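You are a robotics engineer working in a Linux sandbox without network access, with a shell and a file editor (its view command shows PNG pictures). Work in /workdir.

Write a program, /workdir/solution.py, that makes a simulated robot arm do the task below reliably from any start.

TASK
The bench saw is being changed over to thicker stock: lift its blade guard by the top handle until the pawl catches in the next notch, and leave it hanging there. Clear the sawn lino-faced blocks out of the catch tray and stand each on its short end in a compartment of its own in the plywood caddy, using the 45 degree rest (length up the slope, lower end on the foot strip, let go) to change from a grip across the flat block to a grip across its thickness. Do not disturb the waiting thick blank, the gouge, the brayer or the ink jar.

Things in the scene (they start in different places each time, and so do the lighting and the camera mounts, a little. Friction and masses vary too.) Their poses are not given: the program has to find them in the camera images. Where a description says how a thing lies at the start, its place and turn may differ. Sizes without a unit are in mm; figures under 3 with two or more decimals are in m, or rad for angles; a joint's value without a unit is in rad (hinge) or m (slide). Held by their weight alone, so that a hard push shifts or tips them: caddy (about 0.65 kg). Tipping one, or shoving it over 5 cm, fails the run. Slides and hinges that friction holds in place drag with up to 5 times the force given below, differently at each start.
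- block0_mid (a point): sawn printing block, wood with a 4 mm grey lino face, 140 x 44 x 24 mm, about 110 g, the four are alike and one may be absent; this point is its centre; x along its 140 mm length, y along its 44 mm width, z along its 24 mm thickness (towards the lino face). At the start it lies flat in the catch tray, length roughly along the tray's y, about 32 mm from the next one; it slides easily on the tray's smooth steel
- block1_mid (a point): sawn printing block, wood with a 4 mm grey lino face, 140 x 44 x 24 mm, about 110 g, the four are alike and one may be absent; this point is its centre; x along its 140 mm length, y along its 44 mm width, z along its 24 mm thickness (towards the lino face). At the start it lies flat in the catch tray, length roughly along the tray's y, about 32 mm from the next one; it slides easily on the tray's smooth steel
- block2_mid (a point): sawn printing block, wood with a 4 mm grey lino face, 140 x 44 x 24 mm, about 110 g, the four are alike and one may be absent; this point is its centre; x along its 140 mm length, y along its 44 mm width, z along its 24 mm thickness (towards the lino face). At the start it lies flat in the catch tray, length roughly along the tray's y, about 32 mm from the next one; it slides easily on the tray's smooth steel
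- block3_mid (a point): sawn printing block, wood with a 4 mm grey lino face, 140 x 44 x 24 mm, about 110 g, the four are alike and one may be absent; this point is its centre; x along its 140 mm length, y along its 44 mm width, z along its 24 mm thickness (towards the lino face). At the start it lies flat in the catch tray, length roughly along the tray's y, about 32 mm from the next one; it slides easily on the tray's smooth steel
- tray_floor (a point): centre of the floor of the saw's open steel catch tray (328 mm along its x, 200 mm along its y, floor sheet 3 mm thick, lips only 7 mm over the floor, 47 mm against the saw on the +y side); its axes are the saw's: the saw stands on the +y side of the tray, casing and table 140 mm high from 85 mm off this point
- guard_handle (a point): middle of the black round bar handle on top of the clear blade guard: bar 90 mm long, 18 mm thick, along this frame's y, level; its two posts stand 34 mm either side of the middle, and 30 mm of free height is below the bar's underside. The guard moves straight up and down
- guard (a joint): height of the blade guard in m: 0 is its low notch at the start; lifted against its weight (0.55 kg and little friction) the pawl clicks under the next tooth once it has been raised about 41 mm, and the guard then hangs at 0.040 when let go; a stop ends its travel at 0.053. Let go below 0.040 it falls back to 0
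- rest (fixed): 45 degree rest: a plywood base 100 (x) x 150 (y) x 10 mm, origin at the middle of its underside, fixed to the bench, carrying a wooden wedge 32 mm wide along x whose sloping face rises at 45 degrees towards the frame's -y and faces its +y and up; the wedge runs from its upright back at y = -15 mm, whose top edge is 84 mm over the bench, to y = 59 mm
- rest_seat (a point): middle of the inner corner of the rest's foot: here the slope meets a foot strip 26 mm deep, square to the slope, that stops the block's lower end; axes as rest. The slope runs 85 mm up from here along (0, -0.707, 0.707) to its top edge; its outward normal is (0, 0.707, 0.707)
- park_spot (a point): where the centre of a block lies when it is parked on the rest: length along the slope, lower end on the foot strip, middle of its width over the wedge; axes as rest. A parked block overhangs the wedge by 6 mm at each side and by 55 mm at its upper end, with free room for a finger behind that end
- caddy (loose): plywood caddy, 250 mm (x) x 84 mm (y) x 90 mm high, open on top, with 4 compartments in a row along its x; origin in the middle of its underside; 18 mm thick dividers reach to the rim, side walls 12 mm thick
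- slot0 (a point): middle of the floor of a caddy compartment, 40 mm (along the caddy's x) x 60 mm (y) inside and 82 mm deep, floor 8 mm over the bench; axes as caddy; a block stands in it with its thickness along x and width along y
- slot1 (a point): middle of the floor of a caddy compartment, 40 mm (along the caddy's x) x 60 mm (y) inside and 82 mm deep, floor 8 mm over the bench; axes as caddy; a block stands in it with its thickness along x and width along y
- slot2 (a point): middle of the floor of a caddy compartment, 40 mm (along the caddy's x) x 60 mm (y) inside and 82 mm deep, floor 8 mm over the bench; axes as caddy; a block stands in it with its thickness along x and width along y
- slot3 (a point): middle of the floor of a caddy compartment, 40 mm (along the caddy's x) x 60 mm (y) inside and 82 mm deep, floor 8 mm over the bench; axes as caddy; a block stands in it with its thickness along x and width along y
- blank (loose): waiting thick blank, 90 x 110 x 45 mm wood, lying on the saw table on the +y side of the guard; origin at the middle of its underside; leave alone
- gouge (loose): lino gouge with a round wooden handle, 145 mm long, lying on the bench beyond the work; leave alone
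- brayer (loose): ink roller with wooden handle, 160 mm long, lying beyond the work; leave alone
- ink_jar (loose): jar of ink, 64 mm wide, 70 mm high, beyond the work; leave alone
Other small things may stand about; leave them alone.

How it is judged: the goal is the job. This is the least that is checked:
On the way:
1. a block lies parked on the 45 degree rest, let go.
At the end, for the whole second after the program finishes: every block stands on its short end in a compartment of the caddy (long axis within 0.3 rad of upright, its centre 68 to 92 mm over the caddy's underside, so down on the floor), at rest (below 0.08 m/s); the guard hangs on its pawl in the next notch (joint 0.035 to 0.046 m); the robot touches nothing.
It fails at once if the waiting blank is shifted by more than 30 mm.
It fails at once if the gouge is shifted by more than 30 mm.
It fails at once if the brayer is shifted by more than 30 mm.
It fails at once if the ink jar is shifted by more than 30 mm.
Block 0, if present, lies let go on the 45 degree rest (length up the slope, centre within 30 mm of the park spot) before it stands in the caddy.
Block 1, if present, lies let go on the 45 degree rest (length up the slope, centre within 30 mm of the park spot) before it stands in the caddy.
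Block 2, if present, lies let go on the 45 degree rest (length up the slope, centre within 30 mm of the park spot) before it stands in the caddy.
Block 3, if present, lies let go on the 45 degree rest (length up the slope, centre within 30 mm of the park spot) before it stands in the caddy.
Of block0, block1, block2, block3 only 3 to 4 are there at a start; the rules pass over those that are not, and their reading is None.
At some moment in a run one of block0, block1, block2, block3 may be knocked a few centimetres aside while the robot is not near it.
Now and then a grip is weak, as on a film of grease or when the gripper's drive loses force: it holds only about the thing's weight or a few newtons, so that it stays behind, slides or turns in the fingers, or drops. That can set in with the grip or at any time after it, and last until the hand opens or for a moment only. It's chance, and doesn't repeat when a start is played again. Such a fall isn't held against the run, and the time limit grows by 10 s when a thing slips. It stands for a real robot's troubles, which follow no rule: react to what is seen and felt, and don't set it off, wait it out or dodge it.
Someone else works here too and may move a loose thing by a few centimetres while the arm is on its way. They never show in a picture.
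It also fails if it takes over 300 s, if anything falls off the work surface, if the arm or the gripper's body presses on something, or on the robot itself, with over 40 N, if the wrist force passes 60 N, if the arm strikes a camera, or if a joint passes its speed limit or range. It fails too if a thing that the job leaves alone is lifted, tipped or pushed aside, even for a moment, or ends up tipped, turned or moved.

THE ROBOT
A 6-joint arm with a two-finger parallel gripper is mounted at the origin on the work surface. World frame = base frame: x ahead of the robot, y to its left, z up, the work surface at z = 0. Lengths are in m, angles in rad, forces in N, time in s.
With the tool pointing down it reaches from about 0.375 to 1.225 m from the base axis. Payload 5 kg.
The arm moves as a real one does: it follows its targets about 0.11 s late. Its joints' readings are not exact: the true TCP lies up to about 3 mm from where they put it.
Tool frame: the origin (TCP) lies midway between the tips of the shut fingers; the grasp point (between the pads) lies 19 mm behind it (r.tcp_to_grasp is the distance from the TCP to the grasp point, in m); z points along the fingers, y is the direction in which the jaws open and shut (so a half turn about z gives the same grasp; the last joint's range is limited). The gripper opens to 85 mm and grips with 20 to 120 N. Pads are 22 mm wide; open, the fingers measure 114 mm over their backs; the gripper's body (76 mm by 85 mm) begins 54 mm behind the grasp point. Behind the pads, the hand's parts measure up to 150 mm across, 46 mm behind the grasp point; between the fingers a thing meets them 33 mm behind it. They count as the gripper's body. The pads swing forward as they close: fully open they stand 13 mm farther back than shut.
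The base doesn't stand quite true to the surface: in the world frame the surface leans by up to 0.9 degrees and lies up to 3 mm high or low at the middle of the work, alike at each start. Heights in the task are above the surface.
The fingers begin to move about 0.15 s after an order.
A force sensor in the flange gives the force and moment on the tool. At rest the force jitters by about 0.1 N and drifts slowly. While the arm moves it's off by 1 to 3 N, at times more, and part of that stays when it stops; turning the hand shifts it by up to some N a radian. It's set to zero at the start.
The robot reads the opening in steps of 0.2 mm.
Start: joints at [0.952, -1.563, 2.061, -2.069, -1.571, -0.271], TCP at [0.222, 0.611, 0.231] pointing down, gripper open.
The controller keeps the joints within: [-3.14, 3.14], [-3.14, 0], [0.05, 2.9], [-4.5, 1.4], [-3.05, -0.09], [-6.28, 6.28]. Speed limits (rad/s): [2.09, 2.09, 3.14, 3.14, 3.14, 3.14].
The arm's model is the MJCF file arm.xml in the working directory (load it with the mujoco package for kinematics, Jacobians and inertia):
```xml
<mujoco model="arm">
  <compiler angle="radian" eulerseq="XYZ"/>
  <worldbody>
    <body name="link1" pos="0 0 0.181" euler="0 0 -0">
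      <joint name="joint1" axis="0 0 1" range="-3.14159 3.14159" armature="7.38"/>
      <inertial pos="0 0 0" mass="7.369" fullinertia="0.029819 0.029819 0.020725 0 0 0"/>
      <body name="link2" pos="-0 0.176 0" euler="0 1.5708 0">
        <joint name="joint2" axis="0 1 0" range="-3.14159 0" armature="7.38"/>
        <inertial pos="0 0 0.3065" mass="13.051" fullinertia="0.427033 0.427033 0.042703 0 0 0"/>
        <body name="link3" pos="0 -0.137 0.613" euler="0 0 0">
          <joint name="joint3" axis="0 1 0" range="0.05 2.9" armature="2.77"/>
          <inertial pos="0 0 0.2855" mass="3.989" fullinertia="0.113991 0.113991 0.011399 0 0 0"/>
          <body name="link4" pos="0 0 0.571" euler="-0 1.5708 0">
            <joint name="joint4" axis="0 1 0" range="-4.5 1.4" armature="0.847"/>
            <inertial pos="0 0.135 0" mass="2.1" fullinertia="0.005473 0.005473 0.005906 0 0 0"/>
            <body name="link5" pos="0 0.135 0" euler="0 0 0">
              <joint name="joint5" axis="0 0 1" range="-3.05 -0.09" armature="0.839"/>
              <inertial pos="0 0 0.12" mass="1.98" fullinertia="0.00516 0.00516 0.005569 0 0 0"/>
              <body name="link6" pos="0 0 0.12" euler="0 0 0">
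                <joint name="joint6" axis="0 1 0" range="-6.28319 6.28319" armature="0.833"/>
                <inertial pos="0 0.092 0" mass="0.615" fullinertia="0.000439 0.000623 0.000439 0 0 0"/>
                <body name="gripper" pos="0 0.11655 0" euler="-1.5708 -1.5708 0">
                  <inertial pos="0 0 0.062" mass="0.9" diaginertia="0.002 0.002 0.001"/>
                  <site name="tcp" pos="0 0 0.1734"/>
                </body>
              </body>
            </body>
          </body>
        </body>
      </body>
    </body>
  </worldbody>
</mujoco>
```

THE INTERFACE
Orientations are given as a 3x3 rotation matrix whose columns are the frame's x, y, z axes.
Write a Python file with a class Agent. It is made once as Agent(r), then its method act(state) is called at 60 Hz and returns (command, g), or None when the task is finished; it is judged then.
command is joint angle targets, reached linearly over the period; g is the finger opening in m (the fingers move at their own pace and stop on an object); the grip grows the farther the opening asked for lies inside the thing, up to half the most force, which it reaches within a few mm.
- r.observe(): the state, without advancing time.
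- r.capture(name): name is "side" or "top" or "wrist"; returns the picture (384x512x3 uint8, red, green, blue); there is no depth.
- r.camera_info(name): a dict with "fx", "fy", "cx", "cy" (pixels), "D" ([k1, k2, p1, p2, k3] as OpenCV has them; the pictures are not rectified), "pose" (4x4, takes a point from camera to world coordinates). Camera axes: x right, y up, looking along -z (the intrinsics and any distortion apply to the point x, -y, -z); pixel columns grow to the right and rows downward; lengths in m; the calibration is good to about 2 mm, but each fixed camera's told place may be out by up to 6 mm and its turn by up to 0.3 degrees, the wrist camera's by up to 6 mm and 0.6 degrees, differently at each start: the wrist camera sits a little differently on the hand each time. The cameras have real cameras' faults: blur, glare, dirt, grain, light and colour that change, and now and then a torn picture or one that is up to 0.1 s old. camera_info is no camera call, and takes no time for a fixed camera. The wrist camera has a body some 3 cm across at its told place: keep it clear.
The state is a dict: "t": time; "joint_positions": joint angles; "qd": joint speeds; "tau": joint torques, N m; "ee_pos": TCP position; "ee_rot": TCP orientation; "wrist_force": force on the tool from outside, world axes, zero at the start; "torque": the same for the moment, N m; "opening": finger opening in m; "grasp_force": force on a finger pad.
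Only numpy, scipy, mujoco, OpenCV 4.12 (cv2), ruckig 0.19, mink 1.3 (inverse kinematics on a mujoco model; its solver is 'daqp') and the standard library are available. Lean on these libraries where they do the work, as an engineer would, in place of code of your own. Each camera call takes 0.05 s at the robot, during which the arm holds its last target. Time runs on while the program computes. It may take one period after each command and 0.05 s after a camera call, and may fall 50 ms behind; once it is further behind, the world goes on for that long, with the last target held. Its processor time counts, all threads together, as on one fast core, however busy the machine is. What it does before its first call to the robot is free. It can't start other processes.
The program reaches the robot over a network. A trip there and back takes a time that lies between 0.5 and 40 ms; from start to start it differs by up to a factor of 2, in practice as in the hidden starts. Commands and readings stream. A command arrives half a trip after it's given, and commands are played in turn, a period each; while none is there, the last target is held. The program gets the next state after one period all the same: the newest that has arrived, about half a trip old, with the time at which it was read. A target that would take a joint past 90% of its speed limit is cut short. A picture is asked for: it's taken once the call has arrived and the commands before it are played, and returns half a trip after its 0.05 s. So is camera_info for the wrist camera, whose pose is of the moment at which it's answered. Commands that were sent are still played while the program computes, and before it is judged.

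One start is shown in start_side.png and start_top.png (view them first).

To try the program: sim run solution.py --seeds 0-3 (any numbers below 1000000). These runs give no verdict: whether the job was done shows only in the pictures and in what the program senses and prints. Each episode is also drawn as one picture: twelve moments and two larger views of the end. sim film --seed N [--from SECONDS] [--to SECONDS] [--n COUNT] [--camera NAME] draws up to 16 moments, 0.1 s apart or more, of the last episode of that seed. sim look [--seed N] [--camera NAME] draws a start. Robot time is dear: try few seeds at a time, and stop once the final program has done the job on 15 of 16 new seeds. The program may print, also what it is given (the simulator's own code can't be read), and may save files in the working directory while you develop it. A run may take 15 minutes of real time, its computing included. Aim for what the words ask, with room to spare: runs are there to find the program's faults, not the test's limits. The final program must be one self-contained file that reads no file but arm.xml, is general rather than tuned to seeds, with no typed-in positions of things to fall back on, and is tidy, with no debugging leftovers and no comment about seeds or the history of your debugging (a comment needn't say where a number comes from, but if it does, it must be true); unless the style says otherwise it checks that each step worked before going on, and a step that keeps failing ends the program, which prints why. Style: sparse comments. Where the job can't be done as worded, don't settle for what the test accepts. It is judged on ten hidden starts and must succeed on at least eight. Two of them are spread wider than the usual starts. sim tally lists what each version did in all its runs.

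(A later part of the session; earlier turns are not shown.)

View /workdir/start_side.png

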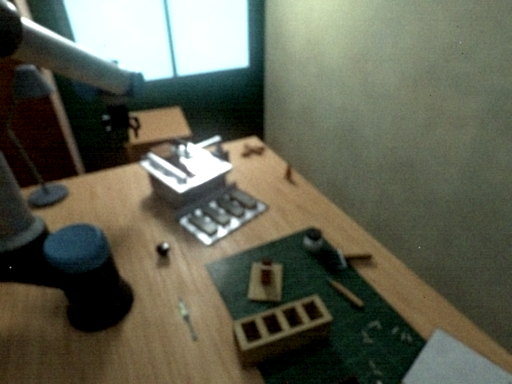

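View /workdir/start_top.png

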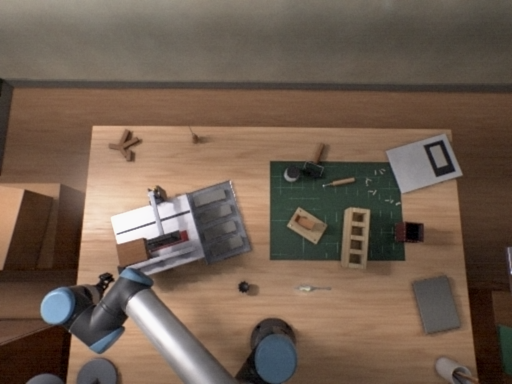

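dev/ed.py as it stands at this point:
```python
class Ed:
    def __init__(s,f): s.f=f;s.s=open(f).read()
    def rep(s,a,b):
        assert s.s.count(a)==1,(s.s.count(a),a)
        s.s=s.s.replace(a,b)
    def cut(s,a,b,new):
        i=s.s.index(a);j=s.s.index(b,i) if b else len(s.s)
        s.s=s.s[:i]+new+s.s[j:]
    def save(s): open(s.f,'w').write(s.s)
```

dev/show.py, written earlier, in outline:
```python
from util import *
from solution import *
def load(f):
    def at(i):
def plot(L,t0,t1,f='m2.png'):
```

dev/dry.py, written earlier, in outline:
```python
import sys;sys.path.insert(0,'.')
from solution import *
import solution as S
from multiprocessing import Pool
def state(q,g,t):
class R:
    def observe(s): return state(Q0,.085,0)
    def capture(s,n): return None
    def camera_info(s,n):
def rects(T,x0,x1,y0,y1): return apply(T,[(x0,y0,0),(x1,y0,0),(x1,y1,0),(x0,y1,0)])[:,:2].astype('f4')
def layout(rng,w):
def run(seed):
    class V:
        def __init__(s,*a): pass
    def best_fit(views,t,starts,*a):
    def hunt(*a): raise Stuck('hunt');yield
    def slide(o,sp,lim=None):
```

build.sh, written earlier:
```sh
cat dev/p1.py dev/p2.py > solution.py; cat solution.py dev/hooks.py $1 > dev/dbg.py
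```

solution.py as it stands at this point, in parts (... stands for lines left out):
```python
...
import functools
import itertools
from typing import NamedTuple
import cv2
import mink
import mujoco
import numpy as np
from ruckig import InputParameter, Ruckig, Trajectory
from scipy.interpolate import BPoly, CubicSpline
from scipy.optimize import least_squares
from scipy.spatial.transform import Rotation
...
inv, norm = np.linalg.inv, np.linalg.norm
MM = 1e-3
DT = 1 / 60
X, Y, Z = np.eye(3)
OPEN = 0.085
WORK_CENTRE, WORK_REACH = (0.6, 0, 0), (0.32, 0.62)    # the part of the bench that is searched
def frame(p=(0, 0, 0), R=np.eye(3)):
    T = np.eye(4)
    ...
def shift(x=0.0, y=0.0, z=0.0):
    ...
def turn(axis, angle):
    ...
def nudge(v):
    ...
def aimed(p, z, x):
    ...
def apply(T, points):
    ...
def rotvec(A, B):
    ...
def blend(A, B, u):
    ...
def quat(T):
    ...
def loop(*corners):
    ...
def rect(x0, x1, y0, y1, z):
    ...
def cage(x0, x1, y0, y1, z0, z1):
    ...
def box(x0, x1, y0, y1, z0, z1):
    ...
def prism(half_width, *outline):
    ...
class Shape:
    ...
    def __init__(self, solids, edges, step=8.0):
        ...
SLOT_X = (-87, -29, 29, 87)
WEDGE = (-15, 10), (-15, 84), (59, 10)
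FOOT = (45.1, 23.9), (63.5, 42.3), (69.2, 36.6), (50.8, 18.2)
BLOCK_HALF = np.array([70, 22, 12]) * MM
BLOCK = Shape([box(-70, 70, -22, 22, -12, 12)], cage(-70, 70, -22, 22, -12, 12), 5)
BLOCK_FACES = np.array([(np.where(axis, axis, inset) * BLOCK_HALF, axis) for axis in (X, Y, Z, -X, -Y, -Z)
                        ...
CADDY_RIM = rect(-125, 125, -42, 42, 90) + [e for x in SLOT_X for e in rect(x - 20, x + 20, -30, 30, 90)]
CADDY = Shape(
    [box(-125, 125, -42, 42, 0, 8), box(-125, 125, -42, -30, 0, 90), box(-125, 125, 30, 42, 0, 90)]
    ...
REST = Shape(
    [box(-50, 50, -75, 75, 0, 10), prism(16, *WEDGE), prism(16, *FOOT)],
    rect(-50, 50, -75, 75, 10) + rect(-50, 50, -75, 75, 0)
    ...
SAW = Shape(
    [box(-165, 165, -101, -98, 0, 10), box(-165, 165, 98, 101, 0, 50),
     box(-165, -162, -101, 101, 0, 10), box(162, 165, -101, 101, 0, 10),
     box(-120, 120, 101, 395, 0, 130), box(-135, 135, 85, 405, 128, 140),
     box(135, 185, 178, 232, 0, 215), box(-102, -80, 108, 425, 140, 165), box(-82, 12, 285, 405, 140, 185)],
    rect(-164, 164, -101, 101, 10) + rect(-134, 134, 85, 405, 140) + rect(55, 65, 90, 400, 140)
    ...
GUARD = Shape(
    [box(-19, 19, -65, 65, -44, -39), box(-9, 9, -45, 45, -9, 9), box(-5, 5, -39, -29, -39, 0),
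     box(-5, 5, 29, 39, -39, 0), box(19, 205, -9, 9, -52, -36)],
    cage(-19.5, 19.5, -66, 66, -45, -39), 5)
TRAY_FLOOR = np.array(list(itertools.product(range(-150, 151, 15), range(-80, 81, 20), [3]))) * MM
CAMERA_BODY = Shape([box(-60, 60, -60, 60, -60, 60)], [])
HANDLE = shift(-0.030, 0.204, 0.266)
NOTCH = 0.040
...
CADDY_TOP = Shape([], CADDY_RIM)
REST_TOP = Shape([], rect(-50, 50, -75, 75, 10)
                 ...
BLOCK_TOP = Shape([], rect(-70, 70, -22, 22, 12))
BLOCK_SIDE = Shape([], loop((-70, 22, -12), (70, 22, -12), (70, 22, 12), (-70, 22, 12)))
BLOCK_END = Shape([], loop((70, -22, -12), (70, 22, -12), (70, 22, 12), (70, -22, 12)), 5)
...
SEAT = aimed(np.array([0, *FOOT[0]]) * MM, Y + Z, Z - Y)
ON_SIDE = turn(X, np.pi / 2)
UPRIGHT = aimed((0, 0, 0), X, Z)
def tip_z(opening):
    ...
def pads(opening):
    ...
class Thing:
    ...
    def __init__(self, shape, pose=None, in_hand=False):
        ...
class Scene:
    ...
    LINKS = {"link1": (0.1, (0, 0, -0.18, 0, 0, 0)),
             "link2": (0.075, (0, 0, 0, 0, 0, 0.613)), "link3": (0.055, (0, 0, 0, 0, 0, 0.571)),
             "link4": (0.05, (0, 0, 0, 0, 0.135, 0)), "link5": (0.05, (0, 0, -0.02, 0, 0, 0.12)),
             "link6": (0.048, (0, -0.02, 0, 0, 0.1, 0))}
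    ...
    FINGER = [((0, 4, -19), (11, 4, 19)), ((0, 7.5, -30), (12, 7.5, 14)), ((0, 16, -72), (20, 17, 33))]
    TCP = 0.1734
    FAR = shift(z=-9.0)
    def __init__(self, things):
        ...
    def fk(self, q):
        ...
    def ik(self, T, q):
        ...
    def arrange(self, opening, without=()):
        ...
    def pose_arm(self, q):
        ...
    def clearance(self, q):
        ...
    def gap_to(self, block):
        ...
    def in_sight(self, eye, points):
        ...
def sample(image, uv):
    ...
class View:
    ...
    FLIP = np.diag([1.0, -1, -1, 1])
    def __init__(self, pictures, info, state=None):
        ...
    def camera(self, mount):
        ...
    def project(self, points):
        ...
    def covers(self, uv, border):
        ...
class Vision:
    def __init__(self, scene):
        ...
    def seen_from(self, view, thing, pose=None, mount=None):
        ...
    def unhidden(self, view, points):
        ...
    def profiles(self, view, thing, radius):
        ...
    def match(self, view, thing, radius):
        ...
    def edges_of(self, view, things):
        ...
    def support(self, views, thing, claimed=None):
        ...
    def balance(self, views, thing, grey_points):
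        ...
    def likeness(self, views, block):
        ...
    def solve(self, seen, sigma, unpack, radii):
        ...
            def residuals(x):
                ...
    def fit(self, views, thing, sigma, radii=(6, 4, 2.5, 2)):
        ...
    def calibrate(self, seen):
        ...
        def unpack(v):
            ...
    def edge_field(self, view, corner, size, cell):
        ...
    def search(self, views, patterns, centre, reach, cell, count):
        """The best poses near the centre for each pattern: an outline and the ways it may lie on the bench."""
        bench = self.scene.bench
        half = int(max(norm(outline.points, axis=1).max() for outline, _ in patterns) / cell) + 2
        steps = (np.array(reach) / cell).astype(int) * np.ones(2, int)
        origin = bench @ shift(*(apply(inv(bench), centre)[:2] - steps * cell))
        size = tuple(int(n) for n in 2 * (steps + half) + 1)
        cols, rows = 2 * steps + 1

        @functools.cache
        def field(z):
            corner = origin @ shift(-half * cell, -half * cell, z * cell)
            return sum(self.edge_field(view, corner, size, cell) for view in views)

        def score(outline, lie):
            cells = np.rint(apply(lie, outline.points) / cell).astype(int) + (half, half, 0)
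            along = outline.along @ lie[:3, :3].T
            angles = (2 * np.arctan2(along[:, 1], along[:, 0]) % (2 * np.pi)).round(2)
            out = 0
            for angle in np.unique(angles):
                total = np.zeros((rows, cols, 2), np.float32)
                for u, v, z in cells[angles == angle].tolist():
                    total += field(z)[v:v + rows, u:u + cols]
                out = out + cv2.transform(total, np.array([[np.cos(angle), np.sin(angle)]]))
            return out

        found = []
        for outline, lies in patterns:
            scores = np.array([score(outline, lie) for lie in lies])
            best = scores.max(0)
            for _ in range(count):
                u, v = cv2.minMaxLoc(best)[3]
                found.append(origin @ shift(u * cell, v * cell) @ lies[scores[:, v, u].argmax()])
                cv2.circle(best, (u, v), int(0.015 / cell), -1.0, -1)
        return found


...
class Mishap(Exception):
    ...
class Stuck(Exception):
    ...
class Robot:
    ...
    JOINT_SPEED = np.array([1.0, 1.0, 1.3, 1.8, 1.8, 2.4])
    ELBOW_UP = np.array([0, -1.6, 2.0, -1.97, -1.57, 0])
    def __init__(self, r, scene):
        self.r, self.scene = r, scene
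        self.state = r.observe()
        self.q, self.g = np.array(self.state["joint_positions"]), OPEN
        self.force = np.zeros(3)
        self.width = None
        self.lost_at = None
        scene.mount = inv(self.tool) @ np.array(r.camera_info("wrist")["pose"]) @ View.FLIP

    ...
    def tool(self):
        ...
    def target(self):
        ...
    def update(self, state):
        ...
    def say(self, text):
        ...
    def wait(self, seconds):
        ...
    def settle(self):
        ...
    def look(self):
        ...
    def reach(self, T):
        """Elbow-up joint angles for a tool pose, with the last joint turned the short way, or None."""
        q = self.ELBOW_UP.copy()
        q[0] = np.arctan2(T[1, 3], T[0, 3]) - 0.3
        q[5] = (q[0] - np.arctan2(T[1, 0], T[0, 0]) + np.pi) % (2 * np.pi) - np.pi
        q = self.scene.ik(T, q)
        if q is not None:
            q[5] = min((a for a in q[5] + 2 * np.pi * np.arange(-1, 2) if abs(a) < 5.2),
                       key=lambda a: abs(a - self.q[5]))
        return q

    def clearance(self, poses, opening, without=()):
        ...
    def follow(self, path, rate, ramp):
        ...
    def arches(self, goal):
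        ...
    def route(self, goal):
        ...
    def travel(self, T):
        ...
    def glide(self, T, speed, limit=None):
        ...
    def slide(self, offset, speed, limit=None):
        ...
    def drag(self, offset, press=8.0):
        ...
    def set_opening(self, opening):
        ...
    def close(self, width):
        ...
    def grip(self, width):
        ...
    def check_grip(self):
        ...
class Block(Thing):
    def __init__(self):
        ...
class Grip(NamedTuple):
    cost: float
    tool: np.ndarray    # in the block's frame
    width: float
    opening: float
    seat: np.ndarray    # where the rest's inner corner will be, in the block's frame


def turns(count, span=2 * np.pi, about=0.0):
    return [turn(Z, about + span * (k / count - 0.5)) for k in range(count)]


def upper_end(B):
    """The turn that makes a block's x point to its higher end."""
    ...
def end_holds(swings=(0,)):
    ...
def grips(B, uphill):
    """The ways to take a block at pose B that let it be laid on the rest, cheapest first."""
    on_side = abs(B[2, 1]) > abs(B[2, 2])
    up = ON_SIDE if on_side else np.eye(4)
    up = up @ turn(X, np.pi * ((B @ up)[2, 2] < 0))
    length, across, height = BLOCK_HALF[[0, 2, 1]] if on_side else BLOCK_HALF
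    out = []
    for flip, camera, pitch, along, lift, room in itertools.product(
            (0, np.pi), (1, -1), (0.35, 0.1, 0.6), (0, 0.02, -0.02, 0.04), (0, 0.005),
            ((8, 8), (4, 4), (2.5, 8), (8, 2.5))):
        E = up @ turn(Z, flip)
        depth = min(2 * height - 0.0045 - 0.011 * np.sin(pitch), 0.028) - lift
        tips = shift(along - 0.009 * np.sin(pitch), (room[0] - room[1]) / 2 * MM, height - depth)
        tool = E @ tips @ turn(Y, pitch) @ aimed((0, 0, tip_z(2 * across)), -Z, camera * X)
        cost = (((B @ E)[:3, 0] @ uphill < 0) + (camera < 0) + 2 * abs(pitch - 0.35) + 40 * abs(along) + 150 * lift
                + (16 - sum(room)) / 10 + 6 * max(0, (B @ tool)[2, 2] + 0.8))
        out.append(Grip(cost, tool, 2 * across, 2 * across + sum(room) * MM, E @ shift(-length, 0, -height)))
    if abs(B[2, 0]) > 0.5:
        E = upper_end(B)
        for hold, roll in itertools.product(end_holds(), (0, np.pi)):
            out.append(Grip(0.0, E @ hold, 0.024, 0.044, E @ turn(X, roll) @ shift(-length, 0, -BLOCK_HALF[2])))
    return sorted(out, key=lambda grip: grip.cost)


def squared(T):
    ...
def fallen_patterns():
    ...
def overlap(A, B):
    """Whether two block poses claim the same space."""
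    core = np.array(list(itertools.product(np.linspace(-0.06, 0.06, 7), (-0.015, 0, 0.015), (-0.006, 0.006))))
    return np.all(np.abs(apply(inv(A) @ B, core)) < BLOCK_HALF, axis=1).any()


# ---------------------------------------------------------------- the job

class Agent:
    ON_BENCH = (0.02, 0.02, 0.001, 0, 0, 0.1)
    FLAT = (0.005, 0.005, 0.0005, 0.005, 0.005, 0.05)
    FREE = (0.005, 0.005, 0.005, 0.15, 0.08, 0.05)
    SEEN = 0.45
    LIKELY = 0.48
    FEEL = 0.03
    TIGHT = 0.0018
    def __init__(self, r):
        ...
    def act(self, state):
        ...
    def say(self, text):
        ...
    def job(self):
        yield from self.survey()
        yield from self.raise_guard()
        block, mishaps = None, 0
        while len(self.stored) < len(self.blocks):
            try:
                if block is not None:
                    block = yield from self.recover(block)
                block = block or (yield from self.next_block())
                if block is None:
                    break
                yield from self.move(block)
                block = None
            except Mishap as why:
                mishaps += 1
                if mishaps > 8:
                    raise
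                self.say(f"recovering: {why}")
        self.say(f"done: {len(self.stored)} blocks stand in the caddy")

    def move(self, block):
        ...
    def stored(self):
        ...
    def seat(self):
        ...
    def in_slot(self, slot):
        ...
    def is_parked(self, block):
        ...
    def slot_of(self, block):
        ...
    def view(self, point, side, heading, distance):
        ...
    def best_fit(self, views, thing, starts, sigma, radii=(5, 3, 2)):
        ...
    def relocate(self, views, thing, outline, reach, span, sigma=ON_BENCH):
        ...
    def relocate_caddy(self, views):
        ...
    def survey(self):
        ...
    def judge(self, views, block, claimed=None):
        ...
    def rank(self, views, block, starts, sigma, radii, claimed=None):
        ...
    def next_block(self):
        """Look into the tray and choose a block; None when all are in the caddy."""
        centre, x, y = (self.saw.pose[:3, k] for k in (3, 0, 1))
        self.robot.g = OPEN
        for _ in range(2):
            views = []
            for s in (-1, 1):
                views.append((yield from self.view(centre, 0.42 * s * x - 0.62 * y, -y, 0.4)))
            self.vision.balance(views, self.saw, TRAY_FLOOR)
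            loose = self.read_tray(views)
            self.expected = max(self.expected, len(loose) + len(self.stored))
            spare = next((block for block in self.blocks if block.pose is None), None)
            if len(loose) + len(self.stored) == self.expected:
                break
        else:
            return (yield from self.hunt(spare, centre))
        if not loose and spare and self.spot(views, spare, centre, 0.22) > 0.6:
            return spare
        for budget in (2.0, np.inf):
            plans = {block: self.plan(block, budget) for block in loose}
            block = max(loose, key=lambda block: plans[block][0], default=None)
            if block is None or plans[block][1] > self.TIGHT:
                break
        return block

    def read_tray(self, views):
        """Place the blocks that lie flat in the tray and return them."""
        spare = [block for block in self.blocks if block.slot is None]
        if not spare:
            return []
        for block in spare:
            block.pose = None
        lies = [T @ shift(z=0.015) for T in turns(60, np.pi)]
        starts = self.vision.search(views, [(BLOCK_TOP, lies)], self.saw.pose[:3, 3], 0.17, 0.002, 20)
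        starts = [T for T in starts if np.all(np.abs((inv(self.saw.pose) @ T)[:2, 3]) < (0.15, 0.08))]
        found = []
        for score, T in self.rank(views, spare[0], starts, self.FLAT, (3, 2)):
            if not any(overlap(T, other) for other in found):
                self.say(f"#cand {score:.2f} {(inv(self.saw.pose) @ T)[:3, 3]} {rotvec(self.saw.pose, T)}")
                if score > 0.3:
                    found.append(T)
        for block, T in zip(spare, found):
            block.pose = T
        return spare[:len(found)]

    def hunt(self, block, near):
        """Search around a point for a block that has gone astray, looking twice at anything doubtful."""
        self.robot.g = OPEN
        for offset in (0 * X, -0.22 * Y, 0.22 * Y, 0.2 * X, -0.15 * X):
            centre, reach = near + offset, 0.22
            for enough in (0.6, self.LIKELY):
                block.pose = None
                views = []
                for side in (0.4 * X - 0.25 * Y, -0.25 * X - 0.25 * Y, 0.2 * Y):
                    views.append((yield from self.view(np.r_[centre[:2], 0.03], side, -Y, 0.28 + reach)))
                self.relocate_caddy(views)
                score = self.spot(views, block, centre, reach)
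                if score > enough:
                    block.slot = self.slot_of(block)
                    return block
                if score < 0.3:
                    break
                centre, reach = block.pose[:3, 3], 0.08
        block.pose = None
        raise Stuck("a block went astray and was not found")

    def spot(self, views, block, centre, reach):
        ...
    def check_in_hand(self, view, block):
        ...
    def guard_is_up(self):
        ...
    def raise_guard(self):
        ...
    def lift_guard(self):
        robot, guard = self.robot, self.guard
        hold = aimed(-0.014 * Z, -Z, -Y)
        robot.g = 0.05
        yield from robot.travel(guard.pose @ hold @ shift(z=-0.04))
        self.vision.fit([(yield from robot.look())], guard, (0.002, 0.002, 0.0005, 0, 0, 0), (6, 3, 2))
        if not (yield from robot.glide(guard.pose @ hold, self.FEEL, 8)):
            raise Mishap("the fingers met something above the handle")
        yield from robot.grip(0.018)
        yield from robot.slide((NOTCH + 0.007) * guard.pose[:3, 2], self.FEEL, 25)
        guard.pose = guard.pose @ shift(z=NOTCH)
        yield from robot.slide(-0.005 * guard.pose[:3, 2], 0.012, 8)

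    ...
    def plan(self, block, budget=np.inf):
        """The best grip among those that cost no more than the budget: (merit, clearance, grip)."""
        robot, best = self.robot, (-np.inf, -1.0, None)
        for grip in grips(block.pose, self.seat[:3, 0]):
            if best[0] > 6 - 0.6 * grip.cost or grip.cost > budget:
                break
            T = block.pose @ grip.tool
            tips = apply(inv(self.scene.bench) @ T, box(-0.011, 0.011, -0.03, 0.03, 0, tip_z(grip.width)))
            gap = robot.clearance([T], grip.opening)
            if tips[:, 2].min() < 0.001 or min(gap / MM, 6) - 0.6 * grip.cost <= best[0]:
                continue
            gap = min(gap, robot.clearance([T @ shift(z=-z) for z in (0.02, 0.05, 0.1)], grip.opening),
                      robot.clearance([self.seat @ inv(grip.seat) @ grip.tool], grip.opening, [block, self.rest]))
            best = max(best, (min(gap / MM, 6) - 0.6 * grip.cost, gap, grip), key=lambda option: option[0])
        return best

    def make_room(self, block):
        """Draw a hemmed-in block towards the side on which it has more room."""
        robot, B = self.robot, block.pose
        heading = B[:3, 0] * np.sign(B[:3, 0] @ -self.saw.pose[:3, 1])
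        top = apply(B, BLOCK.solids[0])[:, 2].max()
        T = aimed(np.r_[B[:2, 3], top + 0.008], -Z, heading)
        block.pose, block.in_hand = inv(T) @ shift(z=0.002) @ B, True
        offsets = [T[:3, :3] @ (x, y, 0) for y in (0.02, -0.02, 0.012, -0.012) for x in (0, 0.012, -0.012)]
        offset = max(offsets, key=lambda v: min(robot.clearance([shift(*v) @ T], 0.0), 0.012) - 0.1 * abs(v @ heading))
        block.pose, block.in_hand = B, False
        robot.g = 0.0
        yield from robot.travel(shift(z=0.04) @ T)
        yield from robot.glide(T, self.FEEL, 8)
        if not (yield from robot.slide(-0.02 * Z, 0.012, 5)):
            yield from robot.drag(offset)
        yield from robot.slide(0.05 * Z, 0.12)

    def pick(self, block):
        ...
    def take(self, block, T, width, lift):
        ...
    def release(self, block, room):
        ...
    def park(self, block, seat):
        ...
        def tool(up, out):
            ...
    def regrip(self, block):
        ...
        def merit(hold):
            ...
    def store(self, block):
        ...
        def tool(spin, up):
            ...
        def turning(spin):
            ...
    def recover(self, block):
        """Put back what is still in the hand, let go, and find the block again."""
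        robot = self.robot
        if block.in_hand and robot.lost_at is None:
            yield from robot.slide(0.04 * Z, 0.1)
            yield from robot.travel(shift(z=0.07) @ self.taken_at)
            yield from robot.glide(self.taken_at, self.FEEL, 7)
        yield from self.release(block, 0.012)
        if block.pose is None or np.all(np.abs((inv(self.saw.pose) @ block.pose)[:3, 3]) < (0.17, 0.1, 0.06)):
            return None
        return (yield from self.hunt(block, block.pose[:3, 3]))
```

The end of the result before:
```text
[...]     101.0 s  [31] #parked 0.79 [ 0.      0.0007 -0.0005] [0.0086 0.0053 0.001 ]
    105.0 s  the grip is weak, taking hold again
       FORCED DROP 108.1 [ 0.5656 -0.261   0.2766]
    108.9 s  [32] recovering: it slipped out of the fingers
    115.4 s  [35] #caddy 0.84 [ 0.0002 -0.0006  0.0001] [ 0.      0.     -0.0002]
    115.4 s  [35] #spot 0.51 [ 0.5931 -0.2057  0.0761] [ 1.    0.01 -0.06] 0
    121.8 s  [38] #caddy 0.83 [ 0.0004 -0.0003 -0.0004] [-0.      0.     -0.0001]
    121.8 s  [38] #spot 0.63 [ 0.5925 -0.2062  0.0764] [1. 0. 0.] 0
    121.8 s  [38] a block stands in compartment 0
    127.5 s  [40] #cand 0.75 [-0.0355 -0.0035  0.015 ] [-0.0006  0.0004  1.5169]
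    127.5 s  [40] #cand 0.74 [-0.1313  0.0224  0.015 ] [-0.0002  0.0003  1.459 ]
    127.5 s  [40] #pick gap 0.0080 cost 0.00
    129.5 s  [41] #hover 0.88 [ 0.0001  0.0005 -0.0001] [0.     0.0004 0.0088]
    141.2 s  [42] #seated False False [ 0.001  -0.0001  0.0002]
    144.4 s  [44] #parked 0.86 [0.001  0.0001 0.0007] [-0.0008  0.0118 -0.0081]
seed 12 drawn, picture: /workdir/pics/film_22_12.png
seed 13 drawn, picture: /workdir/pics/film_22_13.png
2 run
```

```bash
cd /workdir; python3 - <<'E'
import sys;sys.path.insert(0,'dev')
from ed import Ed
e=Ed('dev/p2.py')
e.cut("        found = []\n        for score, T in self.rank(views, spare[0]","    def hunt(",'''        places = [T for _, T in self.rank(views, spare[0], starts, self.FLAT, (3, 2))]
        found = []
        for block in spare:
            scores = []
            for block.pose in places:
                scores.append(self.judge(views, block))
            self.say(f"#cand {max(scores, default=0):.2f} {(inv(self.saw.pose) @ places[np.argmax(scores)])[:3, 3] if places else ''}")
            if max(scores, default=0) < 0.3:
                block.pose = None
                break
            block.pose = places[np.argmax(scores)]
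            places = [T for T in places if not overlap(T, block.pose)]
            found.append(block)
        for block in found:
            self.vision.fit(views, block, self.FLAT, (3, 2))
        return found

''')
e.rep("        if not spare:\n            return []\n","")
e.cut("        for budget in (2.0","    def read_tray",'''        if not loose:
            return None
        for budget in (2.0, np.inf):
            plans = {block: self.plan(block, budget) for block in loose}
            free = [block for block in loose if plans[block].gap > self.TIGHT]
            if free:
                return max(free, key=lambda block: plans[block].merit)
        return max(loose, key=lambda block: self.plan_drag(block)[0])

''')
e.rep("def turns(count",'''class Plan(NamedTuple):
    merit: float
    gap: float
    grip: Grip | None


def turns(count''')
e.rep('''The best grip among those that cost no more than the budget: (merit, clearance, grip)."""
        robot, best = self.robot, (-np.inf, -1.0, None)''','''The best grip among those that cost no more than the budget."""
        robot, best = self.robot, Plan(-np.inf, -1.0, None)

        def merit(gap, grip):
            return min(gap / MM, 6) - 0.6 * grip.cost - 10 * (gap < self.TIGHT)
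''')
e.rep("if best[0] > 6 - 0.6 * grip.cost or","if best.merit > merit(1.0, grip) or")
e.rep("min(gap / MM, 6) - 0.6 * grip.cost <= best[0]:","merit(gap, grip) <= best.merit:")
e.rep("max(best, (min(gap / MM, 6) - 0.6 * grip.cost, gap, grip), key=lambda option: option[0])","max(best, Plan(merit(gap, grip), gap, grip), key=lambda plan: plan.merit)")
e.cut("    def make_room(","        robot.g = 0.0",'''    def plan_drag(self, block):
        """Where to bear on a hemmed-in block and how to draw it: (room gained, tool pose, offset)."""
        robot, B = self.robot, block.pose
        along = B[:3, 0] * (1, 1, 0) / max(norm(B[:2, 0]), 1e-6)
        along *= 1 if along @ self.saw.pose[:3, 1] < 0 else -1
        across = np.cross(Z, along)
        above = np.r_[B[:2, 3], apply(B, BLOCK.solids[0])[:, 2].max() + 0.008]
        T = max((aimed(above + s * across, -Z, heading) for s in (0, 0.012, -0.012) for heading in (along, across, -across)),
                key=lambda T: min(robot.clearance([T], 0.0, [block]), 0.01))
        block.pose, block.in_hand = inv(T) @ shift(z=0.002) @ B, True
        room, offset = max(((min(robot.clearance([shift(*(a * along + c * across)) @ T], 0.0), 0.02) - 0.1 * abs(a),
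                             a * along + c * across) for c in (0.025, -0.025, 0.016, -0.016) for a in (0, 0.015, -0.015)),
                           key=lambda option: option[0])
        block.pose, block.in_hand = B, False
        return room, T, offset

    def make_room(self, block):
        robot = self.robot
        _, T, offset = self.plan_drag(block)
''')
e.rep("        yield from robot.travel(shift(z=0.04) @ T)\n        yield from robot.glide(T, self.FEEL, 8)","        yield from robot.travel(shift(z=0.02) @ T)\n        yield from robot.glide(T, self.FEEL, 8)")
e.rep("TIGHT = 0.0018","TIGHT = 0.003")
e.rep("(0, 0.005),\n            ((8, 8), (4, 4), (2.5, 8), (8, 2.5))","(0, 0.0065),\n            ((8, 8), (4, 4), (3.5, 8), (8, 3.5))")
e.rep("150 * lift","120 * lift")
e.rep("np.all(np.abs((inv(self.saw.pose) @ block.pose)[:3, 3]) < (0.17, 0.1, 0.06))","np.all(np.abs((inv(self.saw.pose) @ block.pose)[:2, 3]) < (0.17, 0.09))")
e.rep("for enough in (0.6, self.LIKELY)","for enough in (0.55, self.LIKELY)")
e.cut("        q = self.ELBOW_UP.copy()\n","        if q is not None:\n            q[5] = min",'''        near, q = self.last_reached
        if np.abs(T - near).max() > 0.6:
            q = self.ELBOW_UP.copy()
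            q[0] = np.arctan2(T[1, 3], T[0, 3]) - 0.3
            q[5] = q[0] - np.arctan2(T[1, 0], T[0, 0])
        q = self.scene.ik(T, np.r_[q[:5], (q[5] + np.pi) % (2 * np.pi) - np.pi])
''')
e.rep("                       key=lambda a: abs(a - self.q[5]))\n","                       key=lambda a: abs(a - self.q[5]))\n            self.last_reached = T, q\n")
e.rep("        self.width = None\n        self.lost_at = None\n","        self.width = None\n        self.lost_at = None\n        self.last_reached = self.tool, self.q\n")
e.rep("if mishaps > 8:","if mishaps > 10:")
e.save()
E
sh dev/build.sh
cat > dev/t9.py <<'E'
from show import *
import dry
ims=[]
for f,idx in (('data/r_222431_4ad8.pkl',[8,10]),('data/r_222431_6f5c.pkl',[10,12,24]),('data/r_222431_f0c2.pkl',[16,24,39])):
    L,A,at=load(f);A.robot=Robot(dry.R(),A.scene);print(f)
    for i in idx:
        vs=[at(i-1),at(i)];A.vision.balance(vs,A.saw,TRAY_FLOOR);loose=A.read_tray(vs);t=time.time()
        print([(round(A.plan(b).gap,4),round(A.plan_drag(b)[0],4),round((inv(A.saw.pose)@b.pose)[0,3],4)) for b in loose],time.time()-t)
        ims.append(draw(A.vision,vs[1],loose,2)[50:550,100:950])
mont(ims,nc=2)
E
python3 dev/t9.py | sed 's/np.float64//g'
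```

View /workdir/m.png

```text
data/r_222431_4ad8.pkl
#cand 0.84 [-0.117  0.005  0.015]
#cand 0.82 [0.039 0.008 0.015]
#cand 0.80 [-0.036  0.008  0.015]
#cand 0.75 [ 0.115 -0.006  0.015]
[((0.0072), (0.0179), (-0.1168)), ((0.007), (0.0167), (0.0384)), ((0.0069), (0.018), (-0.0362)), ((0.008), (0.0167), (0.1147))] 0.5310611724853516
#cand 0.51 [ 0.018 -0.005  0.015]
#cand 0.48 [-0.026  0.008  0.015]
#cand 0.69 [-0.067  0.009  0.015]
#cand 0.76 [-0.117  0.005  0.015]
[((-0.0103), (0.018), (0.0182)), ((-0.0101), (-0.016), (-0.0258)), ((-0.0103), (-0.0133), (-0.0675)), ((-0.0061), (0.0068), (-0.1169))] 4.475081205368042
data/r_222431_6f5c.pkl
#cand 0.52 [-0.064 -0.001  0.015]
#cand 0.77 [-0.112 -0.007  0.015]
#cand 0.44 [-0.012  0.002  0.015]
#cand 0.72 [0.03  0.009 0.015]
[((-0.0081), (-0.0086), (-0.0645)), ((-0.0082), (0.0088), (-0.1119)), ((-0.01), (-0.0086), (-0.0122)), ((-0.0103), (0.0167), (0.0298))] 4.248924732208252
#cand 0.75 [-0.122 -0.007  0.015]
#cand 0.58 [-0.065 -0.001  0.015]
#cand 0.45 [-0.012  0.003  0.015]
#cand 0.72 [0.03  0.009 0.015]
[((0.0015), (-0.0016), (-0.1216)), ((-0.0036), (-0.0053), (-0.065)), ((-0.01), (-0.0088), (-0.0123)), ((-0.0103), (0.0167), (0.0297))] 4.36994743347168
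#cand 0.40 [-0.059 -0.     0.015]
#cand 0.42 [-0.012  0.003  0.015]
#cand 0.72 [0.03  0.009 0.015]
[((-0.0086), (0.0182), (-0.0588)), ((-0.01), (-0.0138), (-0.0119)), ((-0.0103), (0.0167), (0.0297))] 3.658837080001831
data/r_222431_f0c2.pkl
#cand 0.81 [-0.115  0.004  0.015]
#cand 0.70 [ 0.105 -0.004  0.015]
#cand 0.66 [ 0.001 -0.008  0.015]
#cand 0.80 [0.049 0.    0.015]
[((0.008), (0.0185), (-0.1152)), ((-0.0004), (0.0183), (0.1047)), ((-0.0063), (0.0187), (0.001)), ((-0.0066), (-0.0061), (0.0493))] 3.991483688354492
#cand 0.72 [ 0.105 -0.004  0.015]
#cand 0.67 [ 0.001 -0.008  0.015]
#cand 0.81 [0.049 0.    0.015]
[((-0.0004), (0.0184), (0.1047)), ((-0.0063), (0.0187), (0.001)), ((-0.0066), (-0.006), (0.0493))] 3.8127939701080322
#cand 0.67 [ 0.001 -0.008  0.015]
#cand 0.83 [0.049 0.    0.015]
[((-0.0068), (0.0187), (0.001)), ((-0.007), (0.0189), (0.049))] 2.4559595584869385
```

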